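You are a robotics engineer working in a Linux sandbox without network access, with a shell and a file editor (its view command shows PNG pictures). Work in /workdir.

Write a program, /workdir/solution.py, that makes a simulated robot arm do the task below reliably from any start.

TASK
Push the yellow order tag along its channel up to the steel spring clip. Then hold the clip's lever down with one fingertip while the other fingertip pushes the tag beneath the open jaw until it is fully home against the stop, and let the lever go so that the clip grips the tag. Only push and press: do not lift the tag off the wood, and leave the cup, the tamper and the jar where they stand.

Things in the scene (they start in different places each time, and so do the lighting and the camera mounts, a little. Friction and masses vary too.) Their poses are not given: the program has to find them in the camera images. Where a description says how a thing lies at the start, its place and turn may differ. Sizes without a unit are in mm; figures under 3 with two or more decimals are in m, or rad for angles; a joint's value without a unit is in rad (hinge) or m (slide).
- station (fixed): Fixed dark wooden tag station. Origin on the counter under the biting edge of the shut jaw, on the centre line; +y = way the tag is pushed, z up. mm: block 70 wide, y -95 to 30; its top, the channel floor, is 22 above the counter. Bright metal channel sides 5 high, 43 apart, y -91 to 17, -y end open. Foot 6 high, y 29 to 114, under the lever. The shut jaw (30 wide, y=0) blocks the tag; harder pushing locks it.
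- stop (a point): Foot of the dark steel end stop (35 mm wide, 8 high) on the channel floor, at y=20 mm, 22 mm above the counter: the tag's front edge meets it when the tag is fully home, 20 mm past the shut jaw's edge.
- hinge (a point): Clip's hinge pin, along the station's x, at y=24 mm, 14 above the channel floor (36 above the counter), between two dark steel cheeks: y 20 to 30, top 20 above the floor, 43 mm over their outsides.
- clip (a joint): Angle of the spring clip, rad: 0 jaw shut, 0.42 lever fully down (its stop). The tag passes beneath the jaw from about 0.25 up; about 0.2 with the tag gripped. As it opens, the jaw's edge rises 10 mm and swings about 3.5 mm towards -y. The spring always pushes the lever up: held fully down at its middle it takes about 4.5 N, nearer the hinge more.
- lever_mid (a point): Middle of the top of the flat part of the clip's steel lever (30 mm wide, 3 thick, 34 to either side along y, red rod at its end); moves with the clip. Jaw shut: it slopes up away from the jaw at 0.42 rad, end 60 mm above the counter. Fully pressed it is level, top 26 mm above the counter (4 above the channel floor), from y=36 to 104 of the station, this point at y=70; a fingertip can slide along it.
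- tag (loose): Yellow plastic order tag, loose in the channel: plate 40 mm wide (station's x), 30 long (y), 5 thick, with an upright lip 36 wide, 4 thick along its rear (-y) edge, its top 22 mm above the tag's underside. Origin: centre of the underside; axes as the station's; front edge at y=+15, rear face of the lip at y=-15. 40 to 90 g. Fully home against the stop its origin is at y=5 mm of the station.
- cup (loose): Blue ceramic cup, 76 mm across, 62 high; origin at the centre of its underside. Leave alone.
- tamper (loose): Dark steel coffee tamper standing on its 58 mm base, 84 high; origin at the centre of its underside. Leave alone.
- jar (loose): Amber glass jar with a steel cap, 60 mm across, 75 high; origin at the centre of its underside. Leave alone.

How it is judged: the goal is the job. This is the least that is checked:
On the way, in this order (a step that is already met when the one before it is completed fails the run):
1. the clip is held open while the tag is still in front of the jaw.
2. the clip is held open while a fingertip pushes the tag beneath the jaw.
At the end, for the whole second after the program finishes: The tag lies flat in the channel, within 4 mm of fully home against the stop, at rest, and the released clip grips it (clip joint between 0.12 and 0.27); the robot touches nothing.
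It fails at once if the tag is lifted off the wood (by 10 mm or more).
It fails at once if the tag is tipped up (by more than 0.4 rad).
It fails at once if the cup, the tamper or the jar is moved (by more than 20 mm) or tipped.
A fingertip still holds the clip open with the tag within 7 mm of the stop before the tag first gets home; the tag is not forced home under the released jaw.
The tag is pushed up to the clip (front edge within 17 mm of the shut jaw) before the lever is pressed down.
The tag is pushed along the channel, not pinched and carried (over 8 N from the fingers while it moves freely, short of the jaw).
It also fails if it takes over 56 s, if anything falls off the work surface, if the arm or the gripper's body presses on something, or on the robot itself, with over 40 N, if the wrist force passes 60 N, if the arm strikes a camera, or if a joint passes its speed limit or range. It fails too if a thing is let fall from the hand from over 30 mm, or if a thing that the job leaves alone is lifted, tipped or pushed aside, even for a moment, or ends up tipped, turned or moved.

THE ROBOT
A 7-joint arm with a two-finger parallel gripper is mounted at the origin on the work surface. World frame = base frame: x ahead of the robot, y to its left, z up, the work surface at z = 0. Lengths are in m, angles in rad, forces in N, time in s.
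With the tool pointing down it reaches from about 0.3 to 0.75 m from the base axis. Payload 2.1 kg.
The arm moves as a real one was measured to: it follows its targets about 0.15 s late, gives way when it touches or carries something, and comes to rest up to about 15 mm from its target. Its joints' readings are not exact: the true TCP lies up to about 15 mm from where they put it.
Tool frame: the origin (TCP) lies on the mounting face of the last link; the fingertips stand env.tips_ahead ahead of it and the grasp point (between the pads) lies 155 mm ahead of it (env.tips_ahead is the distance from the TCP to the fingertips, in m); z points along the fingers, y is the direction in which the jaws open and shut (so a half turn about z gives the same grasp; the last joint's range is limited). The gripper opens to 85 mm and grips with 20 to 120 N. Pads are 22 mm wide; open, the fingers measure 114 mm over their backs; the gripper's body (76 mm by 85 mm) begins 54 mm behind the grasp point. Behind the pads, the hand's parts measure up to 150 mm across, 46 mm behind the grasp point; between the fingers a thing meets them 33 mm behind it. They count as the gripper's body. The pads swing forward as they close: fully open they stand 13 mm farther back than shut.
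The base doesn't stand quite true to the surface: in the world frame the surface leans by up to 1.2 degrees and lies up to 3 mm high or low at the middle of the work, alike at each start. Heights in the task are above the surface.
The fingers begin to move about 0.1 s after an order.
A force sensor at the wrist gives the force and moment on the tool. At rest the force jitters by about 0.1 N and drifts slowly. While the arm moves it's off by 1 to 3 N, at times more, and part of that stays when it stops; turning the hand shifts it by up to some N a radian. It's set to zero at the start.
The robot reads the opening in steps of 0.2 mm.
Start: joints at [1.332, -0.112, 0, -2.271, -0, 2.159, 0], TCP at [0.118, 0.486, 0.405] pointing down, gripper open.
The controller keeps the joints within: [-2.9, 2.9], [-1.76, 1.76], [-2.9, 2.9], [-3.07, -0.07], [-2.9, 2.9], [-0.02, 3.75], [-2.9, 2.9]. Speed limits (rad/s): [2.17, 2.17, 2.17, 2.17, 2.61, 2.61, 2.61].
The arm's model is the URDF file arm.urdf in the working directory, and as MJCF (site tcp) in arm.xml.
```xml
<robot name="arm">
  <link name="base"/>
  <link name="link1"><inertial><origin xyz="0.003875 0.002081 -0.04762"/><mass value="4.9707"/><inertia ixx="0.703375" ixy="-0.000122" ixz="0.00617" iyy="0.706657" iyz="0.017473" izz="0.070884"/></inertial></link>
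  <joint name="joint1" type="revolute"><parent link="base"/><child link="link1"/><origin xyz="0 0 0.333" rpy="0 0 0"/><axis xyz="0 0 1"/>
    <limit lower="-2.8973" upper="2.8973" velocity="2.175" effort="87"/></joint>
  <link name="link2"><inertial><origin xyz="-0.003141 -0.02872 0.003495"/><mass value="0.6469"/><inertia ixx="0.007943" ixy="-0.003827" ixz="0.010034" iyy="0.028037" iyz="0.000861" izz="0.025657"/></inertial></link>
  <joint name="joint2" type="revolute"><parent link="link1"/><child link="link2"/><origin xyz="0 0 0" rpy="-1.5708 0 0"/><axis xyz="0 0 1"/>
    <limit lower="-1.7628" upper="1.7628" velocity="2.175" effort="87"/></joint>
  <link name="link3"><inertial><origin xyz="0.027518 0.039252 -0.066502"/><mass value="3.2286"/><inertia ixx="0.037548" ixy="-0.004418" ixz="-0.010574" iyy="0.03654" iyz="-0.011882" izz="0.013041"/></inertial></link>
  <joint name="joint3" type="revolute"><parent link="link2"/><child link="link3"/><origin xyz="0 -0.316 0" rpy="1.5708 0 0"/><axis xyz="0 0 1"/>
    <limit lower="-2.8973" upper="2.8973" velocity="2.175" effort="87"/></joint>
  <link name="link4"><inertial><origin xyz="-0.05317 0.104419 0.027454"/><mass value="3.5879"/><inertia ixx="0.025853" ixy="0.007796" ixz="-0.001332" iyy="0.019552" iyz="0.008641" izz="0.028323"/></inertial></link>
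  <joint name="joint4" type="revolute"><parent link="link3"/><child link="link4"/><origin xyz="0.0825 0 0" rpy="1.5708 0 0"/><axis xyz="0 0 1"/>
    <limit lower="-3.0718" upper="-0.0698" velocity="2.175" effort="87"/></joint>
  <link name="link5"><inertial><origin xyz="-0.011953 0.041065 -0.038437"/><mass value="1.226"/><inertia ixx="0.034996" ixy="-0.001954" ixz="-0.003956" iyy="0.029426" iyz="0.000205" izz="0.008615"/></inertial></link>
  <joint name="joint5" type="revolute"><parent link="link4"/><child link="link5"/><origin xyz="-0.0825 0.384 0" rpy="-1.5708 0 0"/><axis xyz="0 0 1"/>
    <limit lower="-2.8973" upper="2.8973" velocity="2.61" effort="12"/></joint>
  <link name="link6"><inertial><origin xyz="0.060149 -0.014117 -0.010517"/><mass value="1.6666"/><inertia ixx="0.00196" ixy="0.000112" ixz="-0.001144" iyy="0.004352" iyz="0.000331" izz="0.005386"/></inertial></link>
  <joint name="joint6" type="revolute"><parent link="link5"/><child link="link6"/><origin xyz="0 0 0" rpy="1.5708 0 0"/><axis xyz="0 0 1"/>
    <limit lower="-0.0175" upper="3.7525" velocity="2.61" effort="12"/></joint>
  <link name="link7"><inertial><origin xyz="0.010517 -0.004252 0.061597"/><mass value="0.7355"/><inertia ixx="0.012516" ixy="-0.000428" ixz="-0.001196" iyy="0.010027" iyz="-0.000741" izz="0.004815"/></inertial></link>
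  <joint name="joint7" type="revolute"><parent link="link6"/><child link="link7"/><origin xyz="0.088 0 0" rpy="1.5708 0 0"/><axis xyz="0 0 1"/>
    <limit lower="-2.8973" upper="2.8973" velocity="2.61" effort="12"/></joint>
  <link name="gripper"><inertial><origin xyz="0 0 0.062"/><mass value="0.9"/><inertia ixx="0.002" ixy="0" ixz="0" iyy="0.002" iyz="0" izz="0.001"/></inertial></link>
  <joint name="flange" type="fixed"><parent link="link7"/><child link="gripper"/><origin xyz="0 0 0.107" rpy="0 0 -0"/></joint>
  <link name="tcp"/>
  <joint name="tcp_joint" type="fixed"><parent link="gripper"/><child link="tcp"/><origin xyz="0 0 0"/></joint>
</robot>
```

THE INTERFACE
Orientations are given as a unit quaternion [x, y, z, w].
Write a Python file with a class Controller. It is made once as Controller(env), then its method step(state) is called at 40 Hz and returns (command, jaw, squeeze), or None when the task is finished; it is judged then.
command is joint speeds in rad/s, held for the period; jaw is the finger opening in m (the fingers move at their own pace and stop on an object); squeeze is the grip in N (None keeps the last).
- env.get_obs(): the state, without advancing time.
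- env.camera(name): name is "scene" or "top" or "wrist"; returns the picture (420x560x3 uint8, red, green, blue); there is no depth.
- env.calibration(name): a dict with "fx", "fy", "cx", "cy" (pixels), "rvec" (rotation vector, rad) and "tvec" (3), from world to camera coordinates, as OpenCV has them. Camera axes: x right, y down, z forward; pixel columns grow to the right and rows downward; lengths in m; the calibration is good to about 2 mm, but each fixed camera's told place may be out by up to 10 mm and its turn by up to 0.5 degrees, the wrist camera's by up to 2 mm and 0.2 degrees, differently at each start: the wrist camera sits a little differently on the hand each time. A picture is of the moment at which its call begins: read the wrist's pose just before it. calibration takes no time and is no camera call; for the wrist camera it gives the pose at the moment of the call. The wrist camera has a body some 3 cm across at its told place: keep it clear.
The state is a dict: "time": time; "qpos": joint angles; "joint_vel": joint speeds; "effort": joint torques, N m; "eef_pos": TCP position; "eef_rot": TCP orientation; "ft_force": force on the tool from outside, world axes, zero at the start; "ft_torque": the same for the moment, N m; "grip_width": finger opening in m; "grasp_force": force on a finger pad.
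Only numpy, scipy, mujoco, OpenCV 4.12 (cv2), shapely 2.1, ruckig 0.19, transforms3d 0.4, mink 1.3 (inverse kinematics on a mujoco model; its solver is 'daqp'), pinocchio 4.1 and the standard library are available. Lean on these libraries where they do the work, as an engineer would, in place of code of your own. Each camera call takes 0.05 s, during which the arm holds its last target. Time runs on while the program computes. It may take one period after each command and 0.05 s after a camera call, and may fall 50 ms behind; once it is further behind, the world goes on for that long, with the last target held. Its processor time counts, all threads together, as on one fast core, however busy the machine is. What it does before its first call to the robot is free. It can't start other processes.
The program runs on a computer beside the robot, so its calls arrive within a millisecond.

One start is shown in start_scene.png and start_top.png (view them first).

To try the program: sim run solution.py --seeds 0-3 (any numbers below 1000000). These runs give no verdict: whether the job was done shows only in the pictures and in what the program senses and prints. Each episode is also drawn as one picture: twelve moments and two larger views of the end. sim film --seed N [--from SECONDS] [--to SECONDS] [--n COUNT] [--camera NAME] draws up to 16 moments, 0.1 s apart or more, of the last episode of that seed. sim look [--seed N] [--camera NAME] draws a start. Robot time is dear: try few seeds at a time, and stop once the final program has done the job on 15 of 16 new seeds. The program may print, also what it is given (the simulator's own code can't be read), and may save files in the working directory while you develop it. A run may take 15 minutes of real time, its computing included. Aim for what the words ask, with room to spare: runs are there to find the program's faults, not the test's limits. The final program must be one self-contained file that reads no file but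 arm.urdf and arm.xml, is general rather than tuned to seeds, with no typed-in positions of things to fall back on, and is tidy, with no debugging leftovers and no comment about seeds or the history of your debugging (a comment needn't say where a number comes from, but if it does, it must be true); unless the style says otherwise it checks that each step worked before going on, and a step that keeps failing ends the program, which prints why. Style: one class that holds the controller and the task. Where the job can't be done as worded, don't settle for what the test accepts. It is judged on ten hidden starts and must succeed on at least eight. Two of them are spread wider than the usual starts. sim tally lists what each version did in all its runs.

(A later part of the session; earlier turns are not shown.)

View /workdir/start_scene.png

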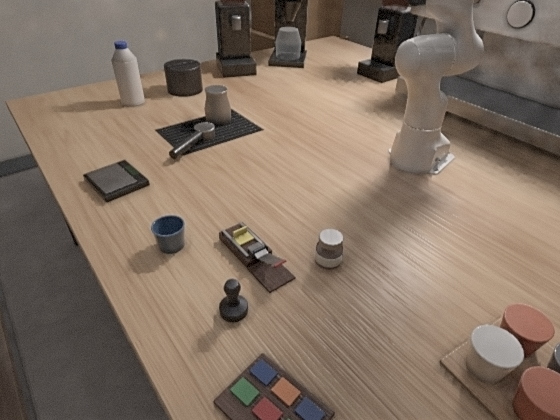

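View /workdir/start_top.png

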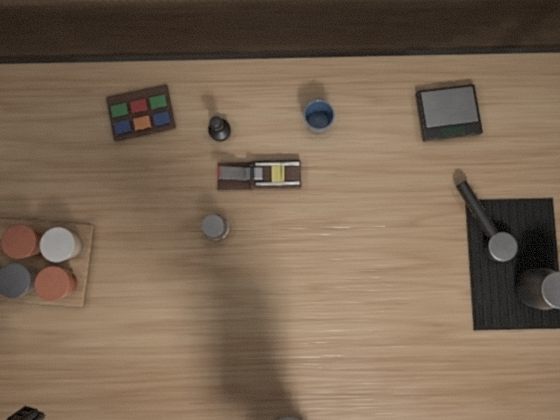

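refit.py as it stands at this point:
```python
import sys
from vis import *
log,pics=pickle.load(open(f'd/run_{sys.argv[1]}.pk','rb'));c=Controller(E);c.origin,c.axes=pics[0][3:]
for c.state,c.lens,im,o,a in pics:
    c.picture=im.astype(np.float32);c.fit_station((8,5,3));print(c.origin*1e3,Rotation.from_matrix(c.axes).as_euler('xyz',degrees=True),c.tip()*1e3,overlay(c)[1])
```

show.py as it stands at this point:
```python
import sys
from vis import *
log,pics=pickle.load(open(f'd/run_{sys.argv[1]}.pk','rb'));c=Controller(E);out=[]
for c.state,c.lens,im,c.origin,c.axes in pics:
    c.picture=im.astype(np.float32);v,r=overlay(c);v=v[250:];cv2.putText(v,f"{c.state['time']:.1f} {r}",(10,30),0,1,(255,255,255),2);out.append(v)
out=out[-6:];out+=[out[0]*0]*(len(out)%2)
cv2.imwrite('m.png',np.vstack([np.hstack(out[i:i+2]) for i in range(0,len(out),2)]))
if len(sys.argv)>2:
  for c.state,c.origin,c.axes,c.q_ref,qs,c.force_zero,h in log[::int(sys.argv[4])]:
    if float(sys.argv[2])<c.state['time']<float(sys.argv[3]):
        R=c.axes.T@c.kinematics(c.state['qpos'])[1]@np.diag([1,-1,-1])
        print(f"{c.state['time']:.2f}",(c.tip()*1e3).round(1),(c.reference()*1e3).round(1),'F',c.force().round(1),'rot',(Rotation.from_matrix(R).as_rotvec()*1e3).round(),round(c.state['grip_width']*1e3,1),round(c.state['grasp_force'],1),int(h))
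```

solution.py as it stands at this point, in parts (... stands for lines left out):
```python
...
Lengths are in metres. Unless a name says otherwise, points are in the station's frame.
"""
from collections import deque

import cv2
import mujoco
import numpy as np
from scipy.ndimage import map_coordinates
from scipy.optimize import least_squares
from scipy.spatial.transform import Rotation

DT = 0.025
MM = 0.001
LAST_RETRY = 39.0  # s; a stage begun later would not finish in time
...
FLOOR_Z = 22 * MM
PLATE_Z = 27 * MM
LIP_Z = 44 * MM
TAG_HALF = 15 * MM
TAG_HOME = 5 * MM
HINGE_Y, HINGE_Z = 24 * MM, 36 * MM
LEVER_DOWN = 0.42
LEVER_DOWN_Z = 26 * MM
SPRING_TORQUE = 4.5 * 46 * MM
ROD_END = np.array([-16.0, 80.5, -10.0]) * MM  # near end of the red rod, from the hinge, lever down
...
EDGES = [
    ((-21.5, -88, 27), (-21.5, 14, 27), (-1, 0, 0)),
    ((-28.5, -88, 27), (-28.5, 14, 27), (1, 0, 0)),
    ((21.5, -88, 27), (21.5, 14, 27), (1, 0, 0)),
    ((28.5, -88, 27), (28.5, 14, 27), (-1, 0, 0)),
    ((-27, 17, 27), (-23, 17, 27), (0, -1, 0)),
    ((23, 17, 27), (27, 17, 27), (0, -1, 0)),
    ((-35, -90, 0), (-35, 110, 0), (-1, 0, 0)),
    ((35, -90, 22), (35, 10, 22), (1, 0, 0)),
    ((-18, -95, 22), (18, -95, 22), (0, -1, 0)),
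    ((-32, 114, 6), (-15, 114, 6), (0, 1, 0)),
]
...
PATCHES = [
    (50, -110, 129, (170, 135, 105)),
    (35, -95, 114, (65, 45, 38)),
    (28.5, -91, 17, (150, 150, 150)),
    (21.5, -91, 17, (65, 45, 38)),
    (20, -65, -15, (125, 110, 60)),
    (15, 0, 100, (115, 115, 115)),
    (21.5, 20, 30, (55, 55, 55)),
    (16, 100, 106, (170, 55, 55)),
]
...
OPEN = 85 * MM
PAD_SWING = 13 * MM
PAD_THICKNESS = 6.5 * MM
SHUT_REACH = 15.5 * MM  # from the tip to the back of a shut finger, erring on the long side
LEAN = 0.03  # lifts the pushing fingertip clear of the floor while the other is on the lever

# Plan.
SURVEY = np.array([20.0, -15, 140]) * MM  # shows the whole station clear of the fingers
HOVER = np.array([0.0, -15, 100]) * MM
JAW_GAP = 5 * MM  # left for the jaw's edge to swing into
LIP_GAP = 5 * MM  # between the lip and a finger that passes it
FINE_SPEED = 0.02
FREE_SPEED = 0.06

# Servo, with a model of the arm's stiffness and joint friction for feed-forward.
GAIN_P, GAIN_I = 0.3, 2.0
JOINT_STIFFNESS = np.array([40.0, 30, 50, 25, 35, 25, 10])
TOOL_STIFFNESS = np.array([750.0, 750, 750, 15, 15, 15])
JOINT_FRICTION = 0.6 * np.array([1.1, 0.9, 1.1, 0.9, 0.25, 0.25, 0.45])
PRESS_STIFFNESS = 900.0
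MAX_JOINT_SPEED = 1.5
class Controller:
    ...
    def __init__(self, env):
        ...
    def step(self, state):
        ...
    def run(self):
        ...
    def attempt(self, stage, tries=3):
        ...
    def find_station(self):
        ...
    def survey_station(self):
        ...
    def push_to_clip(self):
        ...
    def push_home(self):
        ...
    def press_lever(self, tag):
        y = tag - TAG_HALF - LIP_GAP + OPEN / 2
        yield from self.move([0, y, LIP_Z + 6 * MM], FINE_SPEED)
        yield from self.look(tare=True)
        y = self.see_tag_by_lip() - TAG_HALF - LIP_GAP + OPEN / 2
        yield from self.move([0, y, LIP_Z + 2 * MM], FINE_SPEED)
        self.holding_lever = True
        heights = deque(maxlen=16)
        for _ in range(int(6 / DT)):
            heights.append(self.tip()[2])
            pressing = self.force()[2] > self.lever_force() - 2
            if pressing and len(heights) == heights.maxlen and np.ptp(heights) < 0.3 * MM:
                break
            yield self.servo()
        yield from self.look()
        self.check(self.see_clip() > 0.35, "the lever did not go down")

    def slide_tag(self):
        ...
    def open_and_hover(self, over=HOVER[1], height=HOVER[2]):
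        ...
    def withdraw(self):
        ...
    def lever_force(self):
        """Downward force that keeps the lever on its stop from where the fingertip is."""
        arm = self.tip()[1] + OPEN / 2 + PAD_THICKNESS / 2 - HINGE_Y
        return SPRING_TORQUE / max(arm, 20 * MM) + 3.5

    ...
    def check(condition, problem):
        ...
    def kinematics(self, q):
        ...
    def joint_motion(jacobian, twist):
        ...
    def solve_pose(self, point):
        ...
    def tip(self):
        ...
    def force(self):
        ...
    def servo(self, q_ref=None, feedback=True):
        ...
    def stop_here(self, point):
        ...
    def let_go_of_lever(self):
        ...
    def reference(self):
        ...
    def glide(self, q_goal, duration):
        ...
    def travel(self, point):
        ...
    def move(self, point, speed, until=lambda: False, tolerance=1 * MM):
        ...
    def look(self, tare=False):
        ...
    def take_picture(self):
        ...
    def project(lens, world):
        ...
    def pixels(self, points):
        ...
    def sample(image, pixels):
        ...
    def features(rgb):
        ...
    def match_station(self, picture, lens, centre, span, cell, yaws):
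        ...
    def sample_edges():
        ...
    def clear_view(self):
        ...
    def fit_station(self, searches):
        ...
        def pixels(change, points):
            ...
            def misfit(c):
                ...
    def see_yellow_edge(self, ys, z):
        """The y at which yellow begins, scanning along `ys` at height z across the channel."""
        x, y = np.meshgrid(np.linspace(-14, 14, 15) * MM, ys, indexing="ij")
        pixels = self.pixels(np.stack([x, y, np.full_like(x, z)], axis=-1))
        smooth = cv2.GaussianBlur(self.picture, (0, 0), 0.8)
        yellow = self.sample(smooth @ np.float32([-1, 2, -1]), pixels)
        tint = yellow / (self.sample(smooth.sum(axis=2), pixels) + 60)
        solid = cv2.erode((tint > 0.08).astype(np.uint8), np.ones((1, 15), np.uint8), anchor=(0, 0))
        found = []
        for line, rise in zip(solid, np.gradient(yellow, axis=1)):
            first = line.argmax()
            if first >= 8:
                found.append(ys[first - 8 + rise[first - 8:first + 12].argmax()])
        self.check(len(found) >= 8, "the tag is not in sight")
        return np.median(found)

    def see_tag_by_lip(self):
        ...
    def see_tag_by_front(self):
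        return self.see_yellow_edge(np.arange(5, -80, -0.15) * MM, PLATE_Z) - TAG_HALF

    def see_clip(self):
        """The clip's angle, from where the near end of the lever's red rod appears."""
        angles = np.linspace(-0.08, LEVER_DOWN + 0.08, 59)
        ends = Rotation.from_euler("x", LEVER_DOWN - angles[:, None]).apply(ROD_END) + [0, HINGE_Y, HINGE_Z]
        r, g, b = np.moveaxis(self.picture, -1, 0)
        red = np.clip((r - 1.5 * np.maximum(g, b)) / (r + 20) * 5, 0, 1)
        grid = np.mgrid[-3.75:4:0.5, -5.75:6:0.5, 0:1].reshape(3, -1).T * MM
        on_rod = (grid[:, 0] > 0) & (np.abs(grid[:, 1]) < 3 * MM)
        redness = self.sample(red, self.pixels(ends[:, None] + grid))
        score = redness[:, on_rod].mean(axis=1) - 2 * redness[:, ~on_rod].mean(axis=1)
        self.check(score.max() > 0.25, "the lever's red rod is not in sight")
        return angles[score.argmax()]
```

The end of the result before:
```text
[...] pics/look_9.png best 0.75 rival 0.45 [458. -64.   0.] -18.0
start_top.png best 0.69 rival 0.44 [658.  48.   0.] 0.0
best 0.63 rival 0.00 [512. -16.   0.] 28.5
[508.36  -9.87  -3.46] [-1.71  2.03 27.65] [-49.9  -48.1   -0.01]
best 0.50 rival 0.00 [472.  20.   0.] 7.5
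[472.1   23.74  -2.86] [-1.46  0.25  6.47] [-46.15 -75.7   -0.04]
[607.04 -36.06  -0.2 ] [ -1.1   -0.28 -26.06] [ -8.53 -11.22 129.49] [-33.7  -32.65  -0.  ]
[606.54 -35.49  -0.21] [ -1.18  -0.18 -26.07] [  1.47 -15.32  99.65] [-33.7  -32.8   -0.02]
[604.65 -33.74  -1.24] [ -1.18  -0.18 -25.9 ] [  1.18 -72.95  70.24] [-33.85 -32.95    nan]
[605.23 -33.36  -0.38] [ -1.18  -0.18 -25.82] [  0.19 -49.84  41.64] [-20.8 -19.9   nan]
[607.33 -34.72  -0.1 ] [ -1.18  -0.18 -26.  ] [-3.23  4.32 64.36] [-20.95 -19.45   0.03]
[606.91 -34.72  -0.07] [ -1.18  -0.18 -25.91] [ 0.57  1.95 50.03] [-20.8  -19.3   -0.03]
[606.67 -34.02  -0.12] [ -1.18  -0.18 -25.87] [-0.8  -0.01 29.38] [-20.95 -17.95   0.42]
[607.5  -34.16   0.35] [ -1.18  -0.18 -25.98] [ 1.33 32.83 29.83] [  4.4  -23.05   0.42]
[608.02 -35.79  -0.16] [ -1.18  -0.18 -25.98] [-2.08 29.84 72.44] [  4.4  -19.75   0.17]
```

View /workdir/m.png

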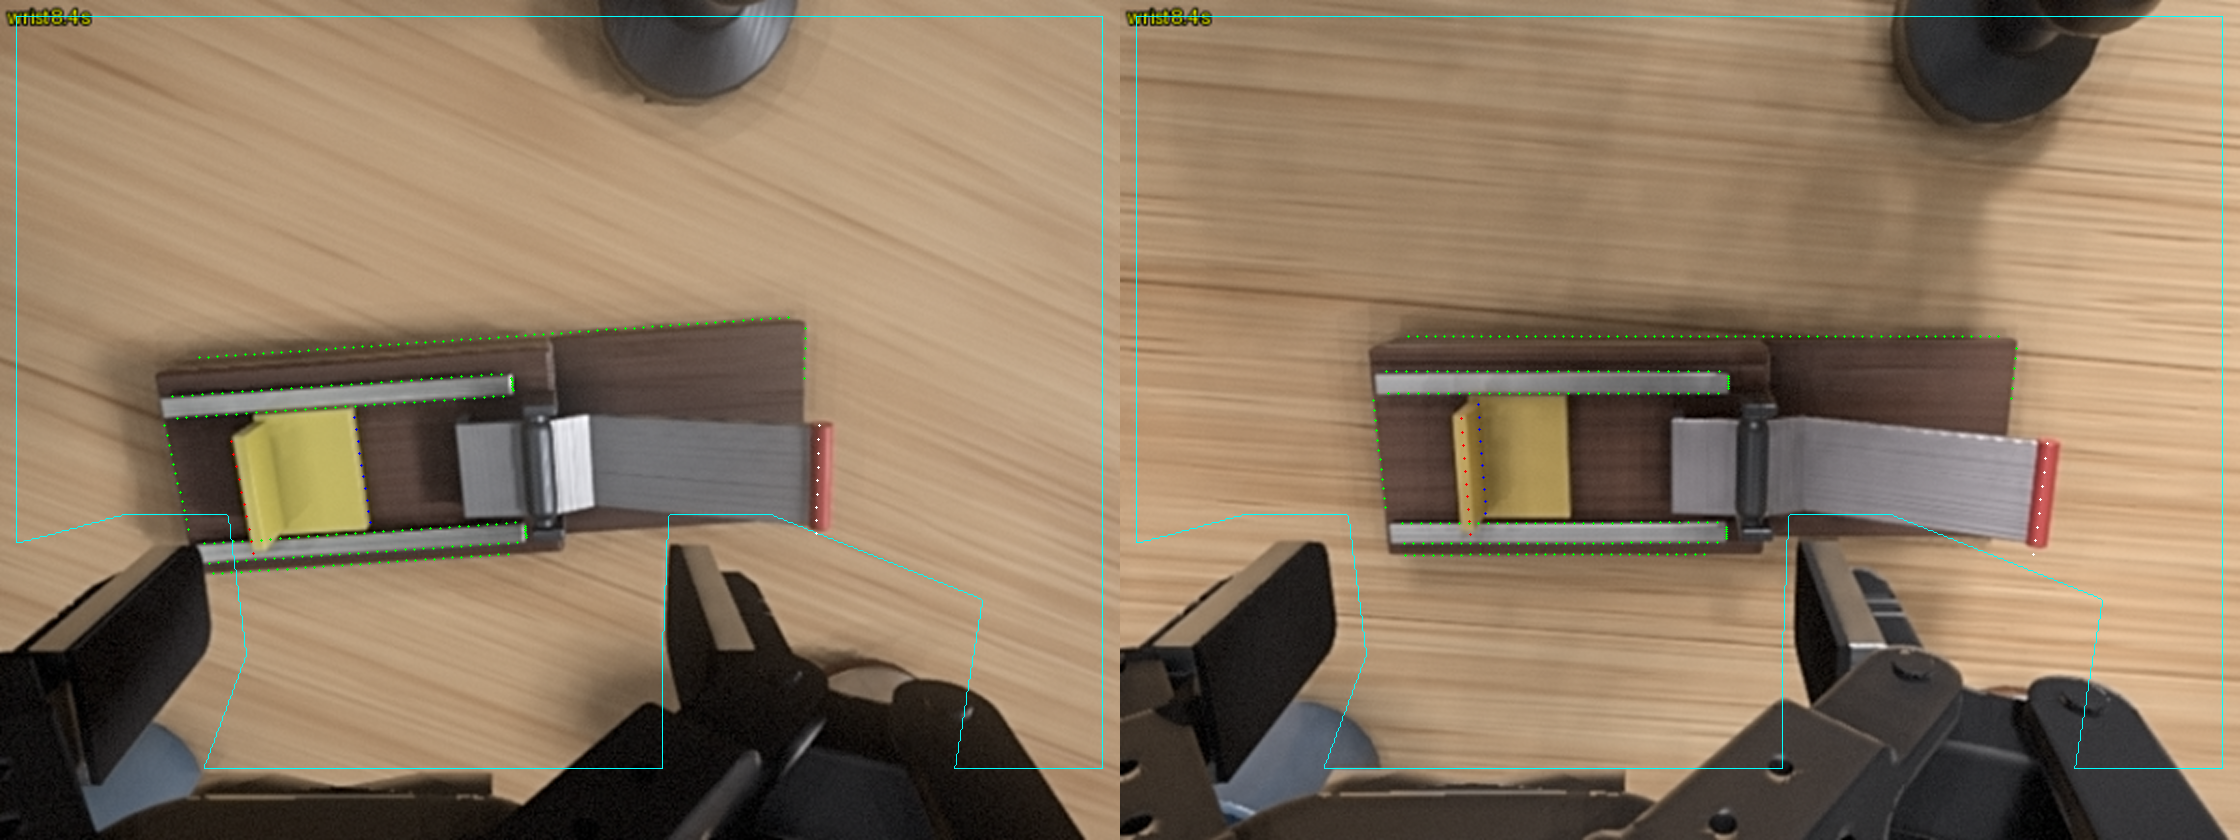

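```bash
cd /workdir; python - <<'E'
s=open('solution.py').read()
def rep(a,b):
    global s
    assert s.count(a)==1,a
    s=s.replace(a,b)
a=s.index("        smooth = cv2.GaussianBlur(self.picture, (0, 0), 0.8)");b=s.index("        self.check(len(found) >= 8")
s=s[:a]+'''        smooth = cv2.GaussianBlur(self.picture, (0, 0), 0.8)
        yellow = self.sample(smooth @ np.float32([-0.3, 1.3, -1]), pixels)
        tint = yellow / (self.sample(smooth.sum(axis=2), pixels) + 40)
        found = []
        for line, rise in zip(tint, np.gradient(yellow, axis=1)):
            inside = uniform_filter1d(line, 20).argmax()
            outside = np.flatnonzero(line[:inside] < 0.4 * line[inside])
            if line[inside] > 0.09 and len(outside) > 8:
                start = outside[-1] - 8
                found.append(ys[start + rise[start:start + 20].argmax()])
'''+s[b:]
rep("import map_coordinates","import map_coordinates, uniform_filter1d")
rep("""        r, g, b = np.moveaxis(self.picture, -1, 0)
        red = np.clip((r - 1.5 * np.maximum(g, b)) / (r + 20) * 5, 0, 1)
""","""        red = self.picture @ np.float32([1, -1.7, 0.7])
""")
rep("- 2 * redness[:, ~on_rod]","- redness[:, ~on_rod]")
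rep("score.max() > 0.25","score.max() > 15")
rep("HOVER = np.array([0.0, -15, 100])","HOVER = np.array([0.0, -25, 100])")
rep("np.arange(5, -80, -0.15)","np.arange(3, -80, -0.15)")
open('solution.py','w').write(s)
E
python m_test.py | tail -4; python refit.py 873608918878;python refit.py 947966345663; python show.py 947966345663 18 26 4; cat solution.py dbg_tail.py > dbg.py
```

```text
best 0.63 rival 0.00 [512. -16.   0.] 28.5
[508.36  -9.87  -3.46] [-1.71  2.03 27.65] [-49.9  -48.15  -0.02]
best 0.50 rival 0.00 [472.  20.   0.] 7.5
[472.1   23.74  -2.86] [-1.46  0.25  6.47] [-48.85 -48.3   -0.03]
[607.04 -36.06  -0.2 ] [ -1.1   -0.28 -26.06] [ -8.53 -11.22 129.49] [-33.7  -32.4   -0.01]
[606.54 -35.49  -0.21] [ -1.18  -0.18 -26.07] [  1.47 -15.32  99.65] [-33.7  -32.7   -0.01]
[604.65 -33.74  -1.24] [ -1.18  -0.18 -25.9 ] [  1.18 -72.95  70.24] [-33.7  -32.85    nan]
[605.23 -33.36  -0.38] [ -1.18  -0.18 -25.82] [  0.19 -49.84  41.64] [-20.8  -19.95    nan]
[607.33 -34.72  -0.1 ] [ -1.18  -0.18 -26.  ] [-3.23  4.32 64.36] [-20.95 -19.35  -0.01]
[606.91 -34.72  -0.07] [ -1.18  -0.18 -25.91] [ 0.57  1.95 50.03] [-20.65 -19.35  -0.02]
[606.67 -34.02  -0.12] [ -1.18  -0.18 -25.87] [-0.8  -0.01 29.38] [-20.95 -18.     0.41]
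[607.5  -34.16   0.35] [ -1.18  -0.18 -25.98] [ 1.33 32.83 29.83] [  4.4  -23.1    0.41]
[608.02 -35.79  -0.16] [ -1.18  -0.18 -25.98] [-2.08 29.84 72.44] [  4.4  -19.72   0.17]
[ 599.73 -102.43   -0.71] [ -1.11   0.12 -21.92] [ -6.33  -6.86 130.06] [-39.7  -38.55  -0.02]
[ 599.38 -101.88   -0.95] [ -1.22   0.   -21.82] [  1.08 -15.55  99.28] [-40.   -38.85  -0.03]
[ 597.26 -100.24   -1.69] [ -1.22   0.   -21.78] [  2.67 -79.26  69.48] [-39.7 -39.    nan]
[ 598.14 -100.13   -0.85] [ -1.22   0.   -21.73] [  0.22 -50.43  42.93] [-22.15 -21.3     nan]
[ 600.09 -101.49   -0.79] [ -1.22   0.   -21.76] [-2.13  3.02 64.93] [-22.3  -21.3   -0.03]
[ 599.87 -101.28   -0.86] [ -1.22   0.   -21.72] [ 0.19 -0.41 50.21] [-22.3  -21.15  -0.04]
[ 599.44 -100.88   -0.89] [ -1.22   0.   -21.63] [ 0.91 -1.44 30.97] [-22.3 -17.7   0.4]
[ 600.76 -100.89   -0.25] [ -1.22   0.   -21.64] [-0.59 33.14 31.1 ] [  4.25 -23.25   0.41]
[ 600.89 -102.05   -0.68] [ -1.22  -0.   -21.84] [-1.92 27.53 71.56] [  4.1  -19.95   0.17]
18.02 [ 0.4 -1.2 31.2] [-0.   0.2 46. ] F [-1.  -3.5 10. ] rot [-29.  -1.  -2.] 84.9 5.1 1
18.12 [ 0.4 -1.2 31. ] [-0.   0.2 46. ] F [-1.1 -3.7 10.6] rot [-29.  -1.  -2.] 84.9 5.4 1
18.23 [ 0.4 -1.2 31. ] [-0.   0.2 46. ] F [-1.1 -3.8 11. ] rot [-29.  -1.  -2.] 84.9 5.6 1
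18.32 [ 0.4 -1.2 31. ] [-0.   0.2 46. ] F [-1.2 -3.8 11.5] rot [-29.  -1.  -1.] 84.9 5.8 1
18.43 [ 0.4 -1.2 31. ] [-0.   0.2 46. ] F [-1.4 -3.9 11.7] rot [-29.  -1.  -1.] 84.9 5.9 1
18.52 [ 0.4 -1.2 30.9] [-0.   0.2 46. ] F [-1.5 -3.8 12. ] rot [-29.  -1.  -1.] 84.9 6.1 1
18.68 [ 0.9 -1.5 31. ] [ 0.5  0.1 46.1] F [-1.3 -4.  12.4] rot [-29.  -1.  -3.] 84.9 6.2 1
18.77 [ 0.9 -1.4 31. ] [ 0.5  0.3 46.1] F [-1.5 -3.8 12.6] rot [-29.  -1.  -3.] 84.9 6.3 1
18.88 [ 0.9 -1.5 31. ] [ 0.6  0.8 46.1] F [-1.5 -4.  12.8] rot [-29.  -1.  -3.] 84.9 6.5 1
18.98 [ 0.9 -1.3 31. ] [ 0.6  1.4 46.1] F [-1.  -5.1 12.7] rot [-29.  -1.  -3.] 84.9 6.5 1
19.07 [ 0.8 -1.2 30.9] [ 0.6  2.2 46.1] F [-0.6 -6.8 12.8] rot [-29.  -1.  -2.] 84.9 6.5 1
19.18 [ 0.8 -1.1 30.9] [ 0.6  3.1 46.1] F [-0.4 -7.6 13. ] rot [-29.  -1.  -2.] 84.9 6.6 1
19.27 [ 0.8 -1.  31. ] [ 0.6  4.2 46.1] F [ 0.2 -9.1 12.9] rot [-29.  -1.  -2.] 84.9 6.6 1
19.38 [ 0.8 -0.9 30.9] [ 0.6  5.3 46.1] F [  0.6 -10.   12.9] rot [-29.  -1.  -2.] 84.9 6.6 1
19.48 [ 0.8 -0.8 31. ] [ 0.6  6.6 46.1] F [  1.  -11.5  13.7] rot [-30.  -1.  -1.] 84.9 6.9 1
19.57 [ 0.8 -0.6 31. ] [ 0.6  7.9 46.1] F [  0.2 -13.4  14.3] rot [-31.  -1.  -0.] 84.9 7.4 1
19.68 [ 0.9 -0.5 31.1] [ 0.6  9.4 46.1] F [ -0.5 -15.7  15.3] rot [-32.  -2.   0.] 84.9 7.8 1
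19.77 [ 1.  -0.3 31.2] [ 0.6 10.8 46.1] F [ -1.4 -18.   16.4] rot [-34.  -3.   1.] 84.9 8.3 1
19.88 [ 1.1 -0.1 31.4] [ 0.6 12.4 46.1] F [ -2.8 -20.4  17.4] rot [-35.  -3.   3.] 84.9 8.9 1
19.98 [ 1.2  0.3 31.5] [ 0.6 14.  46.1] F [ -1.3 -18.2  14.5] rot [-37.  -4.   4.] 84.9 7.7 1
20.07 [ 1.   8.  32.4] [ 0.6 15.6 46.1] F [  1.4 -11.3   9.5] rot [-36.  -7.   6.] 84.9 4.3 1
20.18 [-0.7 20.5 31.2] [ 0.5 17.2 46.1] F [ -0.2 -17.2  19.3] rot [-35.  -8.   9.] 84.9 10.9 1
20.27 [-0.4 21.3 31.4] [ 0.5 18.8 46.1] F [ -3.7 -10.   14.2] rot [-36.  -9.   9.] 84.9 7.2 1
20.38 [-0.4 21.4 31.4] [ 0.5 20.4 46.1] F [ -4.  -11.1  13.7] rot [-35.  -8.   8.] 84.9 7.1 1
20.48 [-0.4 21.5 31.6] [ 0.4 22.  46.1] F [ -3.1 -11.3  11.6] rot [-35.  -7.   6.] 84.9 5.9 1
20.57 [-0.5 21.8 31.7] [ 0.4 23.5 46.1] F [-1.3 -8.2  6.9] rot [-33.  -7.   5.] 84.9 3.9 1
20.68 [-0.2 24.6 31.4] [ 0.4 25.  46.1] F [-1.5 -8.5  9.3] rot [-29.  -6.   3.] 84.9 4.8 1
20.77 [-0.1 25.1 31.4] [ 0.3 26.5 46.1] F [ -2.  -10.6   9.5] rot [-29.  -6.   4.] 84.9 5.1 1
20.88 [-0.  26.2 31.5] [ 0.3 27.8 46.1] F [-0.4 -7.5  6.4] rot [-28.  -5.   3.] 84.9 3.3 1
20.98 [ 0.4 29.3 31.2] [ 0.2 29.1 46.1] F [-1.2 -9.8 10.3] rot [-27.  -6.   4.] 84.9 5.2 1
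21.07 [ 0.5 30.  31.4] [ 0.2 30.2 46.1] F [-1.  -7.6  7.5] rot [-27.  -6.   4.] 84.9 3.9 1
21.18 [ 0.6 31.  31.4] [ 0.1 31.3 46.1] F [-1.2 -8.2  8. ] rot [-27.  -5.   3.] 84.9 4.2 1
21.27 [ 0.7 32.  31.4] [ 0.1 32.2 46.1] F [-1.2 -7.7  7.5] rot [-27.  -5.   2.] 84.9 4.1 1
21.38 [ 0.8 32.9 31.4] [ 0.1 33.  46.1] F [-0.8 -8.   7.7] rot [-28.  -5.   1.] 84.9 4.2 1
21.48 [ 0.8 33.1 31.5] [ 0.  33.6 46.1] F [-0.4 -9.3  7.5] rot [-28.  -3.   1.] 84.9 4.4 1
21.57 [ 0.7 33.2 31.5] [ 0.  34.1 46.1] F [-0.5 -9.5  7.6] rot [-28.  -2.   0.] 84.9 4.6 1
21.68 [ 0.7 33.2 31.5] [ 0.  34.4 46.1] F [ -0.2 -10.    7.6] rot [-29.  -2.   0.] 84.9 4.5 1
21.77 [ 0.7 33.4 31.6] [-0.  34.5 46.1] F [  0.1 -10.3   7.5] rot [-29.  -1.  -0.] 84.9 5.2 1
21.88 [ 0.7 33.4 31.6] [-0.  34.5 46.1] F [  0.4 -10.6   7.9] rot [-29.  -1.  -0.] 84.9 5.4 1
21.98 [ 0.7 33.4 31.7] [-0.  34.5 46.1] F [  0.4 -10.8   7.5] rot [-29.  -1.  -0.] 84.9 5.2 1
22.07 [ 0.7 33.4 31.7] [-0.  34.5 46.1] F [  0.6 -11.    7.4] rot [-29.  -1.  -0.] 84.9 5.3 1
22.18 [ 0.7 33.5 31.7] [-0.  34.5 46.1] F [  0.7 -11.1   7.5] rot [-29.  -1.  -0.] 84.9 5.3 1
22.27 [ 0.7 33.5 31.7] [-0.  34.5 46.1] F [  0.6 -11.2   7.7] rot [-29.  -1.  -0.] 84.9 5.4 1
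22.38 [ 0.7 33.6 31.7] [-0.  34.5 46.1] F [  0.9 -11.6   7.3] rot [-29.  -0.  -0.] 84.9 5.7 1
22.48 [ 0.7 33.6 31.7] [-0.  34.5 46.1] F [  0.9 -11.7   7.4] rot [-29.  -0.  -0.] 84.9 5.8 1
22.62 [-0.6 33.2 31.2] [-1.2 33.8 45.5] F [  1.1 -11.9   7.4] rot [-29.  -0.  -0.] 84.9 5.8 1
22.73 [-0.6 33.2 31.2] [-1.2 33.  45.5] F [  0.9 -11.8   7.4] rot [-29.  -0.  -0.] 84.9 5.8 1
22.82 [-0.6 33.1 31.2] [-1.1 31.6 45.5] F [  1.2 -11.8   7.3] rot [-29.  -0.  -0.] 84.9 5.8 1
22.93 [-0.5 33.1 31.2] [-1.  29.8 45.5] F [  0.9 -10.8   7. ] rot [-29.  -0.  -0.] 84.9 5.5 1
23.02 [-0.5 33.  31.2] [-0.9 27.7 45.5] F [ 0.5 -9.1  6.8] rot [-29.  -0.  -1.] 84.9 5.0 1
23.12 [-0.5 32.8 31.1] [-0.8 25.6 45.5] F [ 0.6 -6.9  6.5] rot [-29.  -0.  -1.] 84.9 4.5 1
23.23 [-0.6 32.6 31.1] [-0.8 23.4 45.5] F [ 1.  -4.   6.1] rot [-29.  -0.  -1.] 84.9 4.0 1
23.32 [-0.6 32.4 31. ] [-0.7 21.5 45.5] F [ 1.  -1.5  5.8] rot [-29.   0.  -2.] 84.9 3.7 1
23.43 [-0.7 32.1 30.9] [-0.6 19.9 45.5] F [1.2 1.  5.7] rot [-28.   1.  -3.] 84.9 3.5 1
23.52 [-0.8 31.9 30.7] [-0.6 18.7 45.5] F [1.1 3.5 5.7] rot [-25.   2.  -5.] 84.9 3.0 1
23.62 [-1.  31.6 30.5] [-0.6 18.2 45.5] F [1.4 5.4 5.3] rot [-22.   4.  -8.] 84.9 2.7 1
23.73 [-1.1 30.7 30.3] [-0.6 18.2 45.5] F [0.7 6.6 7. ] rot [-20.   5.  -8.] 84.9 3.5 1
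23.82 [-1.  29.9 30.2] [-1.  30.5 30.8] F [0.2 7.1 7.8] rot [-19.   5.  -6.] 84.9 3.9 0
23.93 [-1.  30.  30.2] [-0.9 30.4 32.3] F [0.7 4.6 7.6] rot [-18.   6.  -5.] 84.9 3.8 0
24.02 [-1.  30.  30.2] [-0.8 30.3 34.7] F [0.6 4.3 7.1] rot [-18.   6.  -5.] 84.9 3.6 0
24.12 [-0.9 30.1 30.4] [-0.7 30.1 37.8] F [0.8 4.5 5.1] rot [-18.   5.  -5.] 84.9 2.5 0
24.23 [-0.8 30.1 30.7] [-0.6 29.9 41.4] F [-0.   2.7  2.8] rot [-18.   5.  -5.] 84.9 1.4 0
24.32 [-0.6 30.1 31.8] [-0.5 29.7 45.4] F [-1.4  2.1  2.5] rot [-17.   3.  -6.] 84.9 1.4 0
24.43 [-0.2 30.  35.4] [-0.4 29.5 49.5] F [-1.5  1.3  1.7] rot [-17.   1.  -6.] 84.9 1.2 0
24.52 [ 0.3 29.4 41.7] [-0.4 29.2 53.8] F [-0.6  0.2  1.6] rot [-18.  -1.  -5.] 84.9 0.9 0
24.62 [ 0.6 27.7 47.9] [-0.4 29.  57.9] F [ 0.6  0.  -0.4] rot [-22.  -1.  -3.] 84.9 0.0 0
24.73 [ 0.5 26.  52.2] [-0.4 28.8 61.8] F [ 0.3 -0.8 -1. ] rot [-24.  -0.  -3.] 84.9 0.0 0
24.82 [ 0.3 25.6 55.9] [-0.4 28.6 65.3] F [-0.2  0.1 -0.6] rot [-26.   0.  -3.] 84.9 0.0 0
24.93 [ 0.4 25.4 59.8] [-0.5 28.4 68.2] F [-0.1  0.3 -0.8] rot [-26.  -0.  -2.] 84.9 0.0 0
25.02 [ 0.5 25.2 64. ] [-0.5 28.3 70.4] F [-0.2  0.5 -0.8] rot [-27.  -0.  -2.] 84.9 0.0 0
25.12 [ 0.2 25.5 67.8] [-0.6 28.2 71.7] F [-0.1  0.3 -0.3] rot [-27.   0.  -2.] 84.9 0.0 0
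25.23 [-0.3 26.  70.3] [-0.6 28.2 72. ] F [ 0.   0.1 -0.2] rot [-27.   0.  -1.] 84.9 0.0 0
25.32 [-0.8 26.4 71.3] [-0.6 28.2 72. ] F [-0.1 -0.2 -0.5] rot [-28.   1.   0.] 84.9 0.0 0
25.43 [-1.1 26.6 71.2] [-0.6 28.2 72. ] F [ 0.  -0.1 -0.4] rot [-28.   1.   1.] 84.9 0.0 0
```

```bash
cd /workdir; python - <<'E'
s=open('solution.py').read()
def rep(a,b):
    global s
    assert s.count(a)==1,a
    s=s.replace(a,b)
rep("""        yield from self.move([0, y, LIP_Z + 2 * MM], FINE_SPEED)
""","""        free = yield from self.move([0, y, LEVER_DOWN_Z + 5 * MM], 0.6 * FINE_SPEED,
                                    until=lambda: self.force()[2] > 1.8)
        self.check(not free, "the fingertip missed the lever")
        # Close up to the lip while the load is light: near the hinge a loaded fingertip sticks and jumps.
        yield from self.move([0, y + LIP_GAP + 1 * MM, self.tip()[2]], FINE_SPEED)
""")
rep("max(arm, 20 * MM) + 3.5","max(arm, 20 * MM) + 3.0")
rep("""        arm = self.tip()[1] + OPEN / 2 + PAD_THICKNESS / 2 - HINGE_Y""","""        arm = self.tip()[1] + OPEN / 2 + PAD_THICKNESS - HINGE_Y""")
open('solution.py','w').write(s)
E
cat >> dbg_tail.py <<'E'
    def slide_tag(s):
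        n=len(s.log)
        yield from Base.slide_tag(s)
        L=s.log[n:];y=np.array([s.axes.T@s.kinematics(l[0]['qpos'])[0] for l in L])*1e3;F=np.array([s.axes.T@(l[0]['ft_force']-s.force_zero) for l in L])
        print('   slide vmax %.0f jump %.1f Fy %.1f Fz %.1f..%.1f dz %.1f'%(np.diff(y[:,1]).max()/DT,(y[10:,1]-y[:-10,1]).max(),F[:,1].min(),F[:,2].min(),F[:,2].max(),np.ptp(y[:,2])))
E
cat solution.py dbg_tail.py > dbg.py; sim run dbg.py --seeds 1-3
```

```text
seed 1: ran (9.18 s, 1.51 s of it while the program computed)
  peaks (forces smoothed over 0.04 s; joint_speed as a share of its limit): {'wrist_N': 1.34, 'joint_speed': 0.38}
  printed:
    4.7 look tip [ 12.8  30.  143.4] F [-2.9  0.8 -0. ] w 84.9 org [516.7 -24.6  -3.9] [ 0.3 -0.2 28.4]
    push_to_clip: the station's edges do not fit its shape
    push_to_clip: the station's edges do not fit its shape
    push_to_clip: the station's edges do not fit its shape
    Stopped: the station's edges do not fit its shape
    file 127096546877 t 7.8333
seed 2: ran (30.36 s, 1.51 s of it while the program computed)
  peaks (forces smoothed over 0.04 s; joint_speed as a share of its limit): {'wrist_N': 15.02, 'joint_speed': 0.4}
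  printed:
    4.9 look tip [ 18.9  -5.3 141.9] F [-1.4 -1.1  0. ] w 84.9 org [ 600.  -103.6   -2.1] [ -0.2  -1.6 -21.5]
    6.8 look tip [  0.5 -28.   98.1] F [-1.1 -0.9  0. ] w 84.9 org [ 599.  -101.4   -0.7] [ -1.1  -0.1 -21.7]
          lip -39.7
    8.3 look tip [  0.4 -79.1  69.1] F [-0.1  0.3  0. ] w 0.0 org [ 597.1 -100.1   -1.1] [ -1.1  -0.1 -21.6]
    12.2 look tip [ -0.4 -50.8  43.6] F [ 0.4 -0.1  0.2] w 0.0 org [ 598.3 -100.1   -1. ] [ -1.1  -0.1 -21.7]
          front -21.4
    15.5 look tip [-2.1  3.3 64.7] F [0.  0.3 0. ] w 84.9 org [ 600.1 -101.5   -0.8] [ -1.1  -0.1 -21.8]
          lip -22.3
    17.0 look tip [ 0.2 -0.4 50.3] F [ 0.1  0.2 -0.1] w 84.9 org [ 599.9 -101.4   -0.9] [ -1.1  -0.1 -21.7]
          lip -22.4
    22.0 look tip [ 0.2  3.9 32. ] F [-0.3 -9.4  9.4] w 84.9 org [ 600.  -100.4   -0.8] [ -1.1  -0.1 -21.5]
          clip 0.38
          lip -22.9
    26.1 look tip [-0.  33.5 31.8] F [  1.5 -12.3   6.9] w 84.9 org [ 600.9 -101.1   -0.7] [ -1.1  -0.1 -21.6]
          lip 4.1
          clip 0.40
       slide vmax 50 jump 8.7 Fy -12.3 Fz 6.5..10.9 dz 1.0
    29.0 look tip [-1.1 28.2 71.2] F [ 0.1  0.2 -0.2] w 84.9 org [ 6.008e+02 -1.022e+02 -6.000e-01] [ -1.1  -0.1 -21.7]
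          lip 4.3
          clip 0.17
    Released: tag 0.7 mm from the stop, clip at 0.17 rad.
    Done: the tag is home and the clip grips it.
    file 127095503186 t 29.0083
seed 3: ran (28.55 s, 1.48 s of it while the program computed)
  peaks (forces smoothed over 0.04 s; joint_speed as a share of its limit): {'wrist_N': 1.31, 'joint_speed': 0.38}
  printed:
    4.6 look tip [ 11.2 -18.8 141.3] F [-0.3 -1.1 -0.1] w 84.9 org [470.8  25.1  -1.7] [-1.4  1.2  6.4]
    6.2 look tip [  0.9 -26.3  98.3] F [-0.  -1.  -0.2] w 84.9 org [469.9  26.5  -0.9] [-1.4  1.2  6.5]
          lip -48.8
    7.9 look tip [  3.4 -87.8  68.8] F [0.1 0.1 0.4] w 0.0 org [466.9  26.2  -1.3] [-1.4  1.2  6.6]
    push_to_clip: the station's edges do not fit its shape
    14.5 look tip [ -3.6 -24.4 100.7] F [ 0.1 -0.1 -0.1] w 84.9 org [470.2  26.8  -1. ] [-1.4  0.9  6.5]
          lip -23.3
    15.9 look tip [  1.3 -62.   69.1] F [0.1 0.1 0. ] w 0.0 org [468.4  26.8  -1.6] [-1.4  0.9  6.7]
    push_to_clip: the station's edges do not fit its shape
    21.5 look tip [ -3.  -24.3 100.1] F [-0.   0.1  0.2] w 84.9 org [469.9  26.8  -0.7] [-1.5  1.3  6.6]
          lip -23.0
    22.9 look tip [  1.2 -61.5  69.3] F [-0.1  0.1 -0.1] w 0.0 org [468.4  26.7  -1.6] [-1.5  1.3  6.5]
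    push_to_clip: the station's edges do not fit its shape
    Stopped: the station's edges do not fit its shape
    file 127101131890 t 27.25
seed 1 drawn, picture: /workdir/pics/film_11_1.png
seed 2 drawn, picture: /workdir/pics/film_11_2.png
seed 3 drawn, picture: /workdir/pics/film_11_3.png
3 run
```

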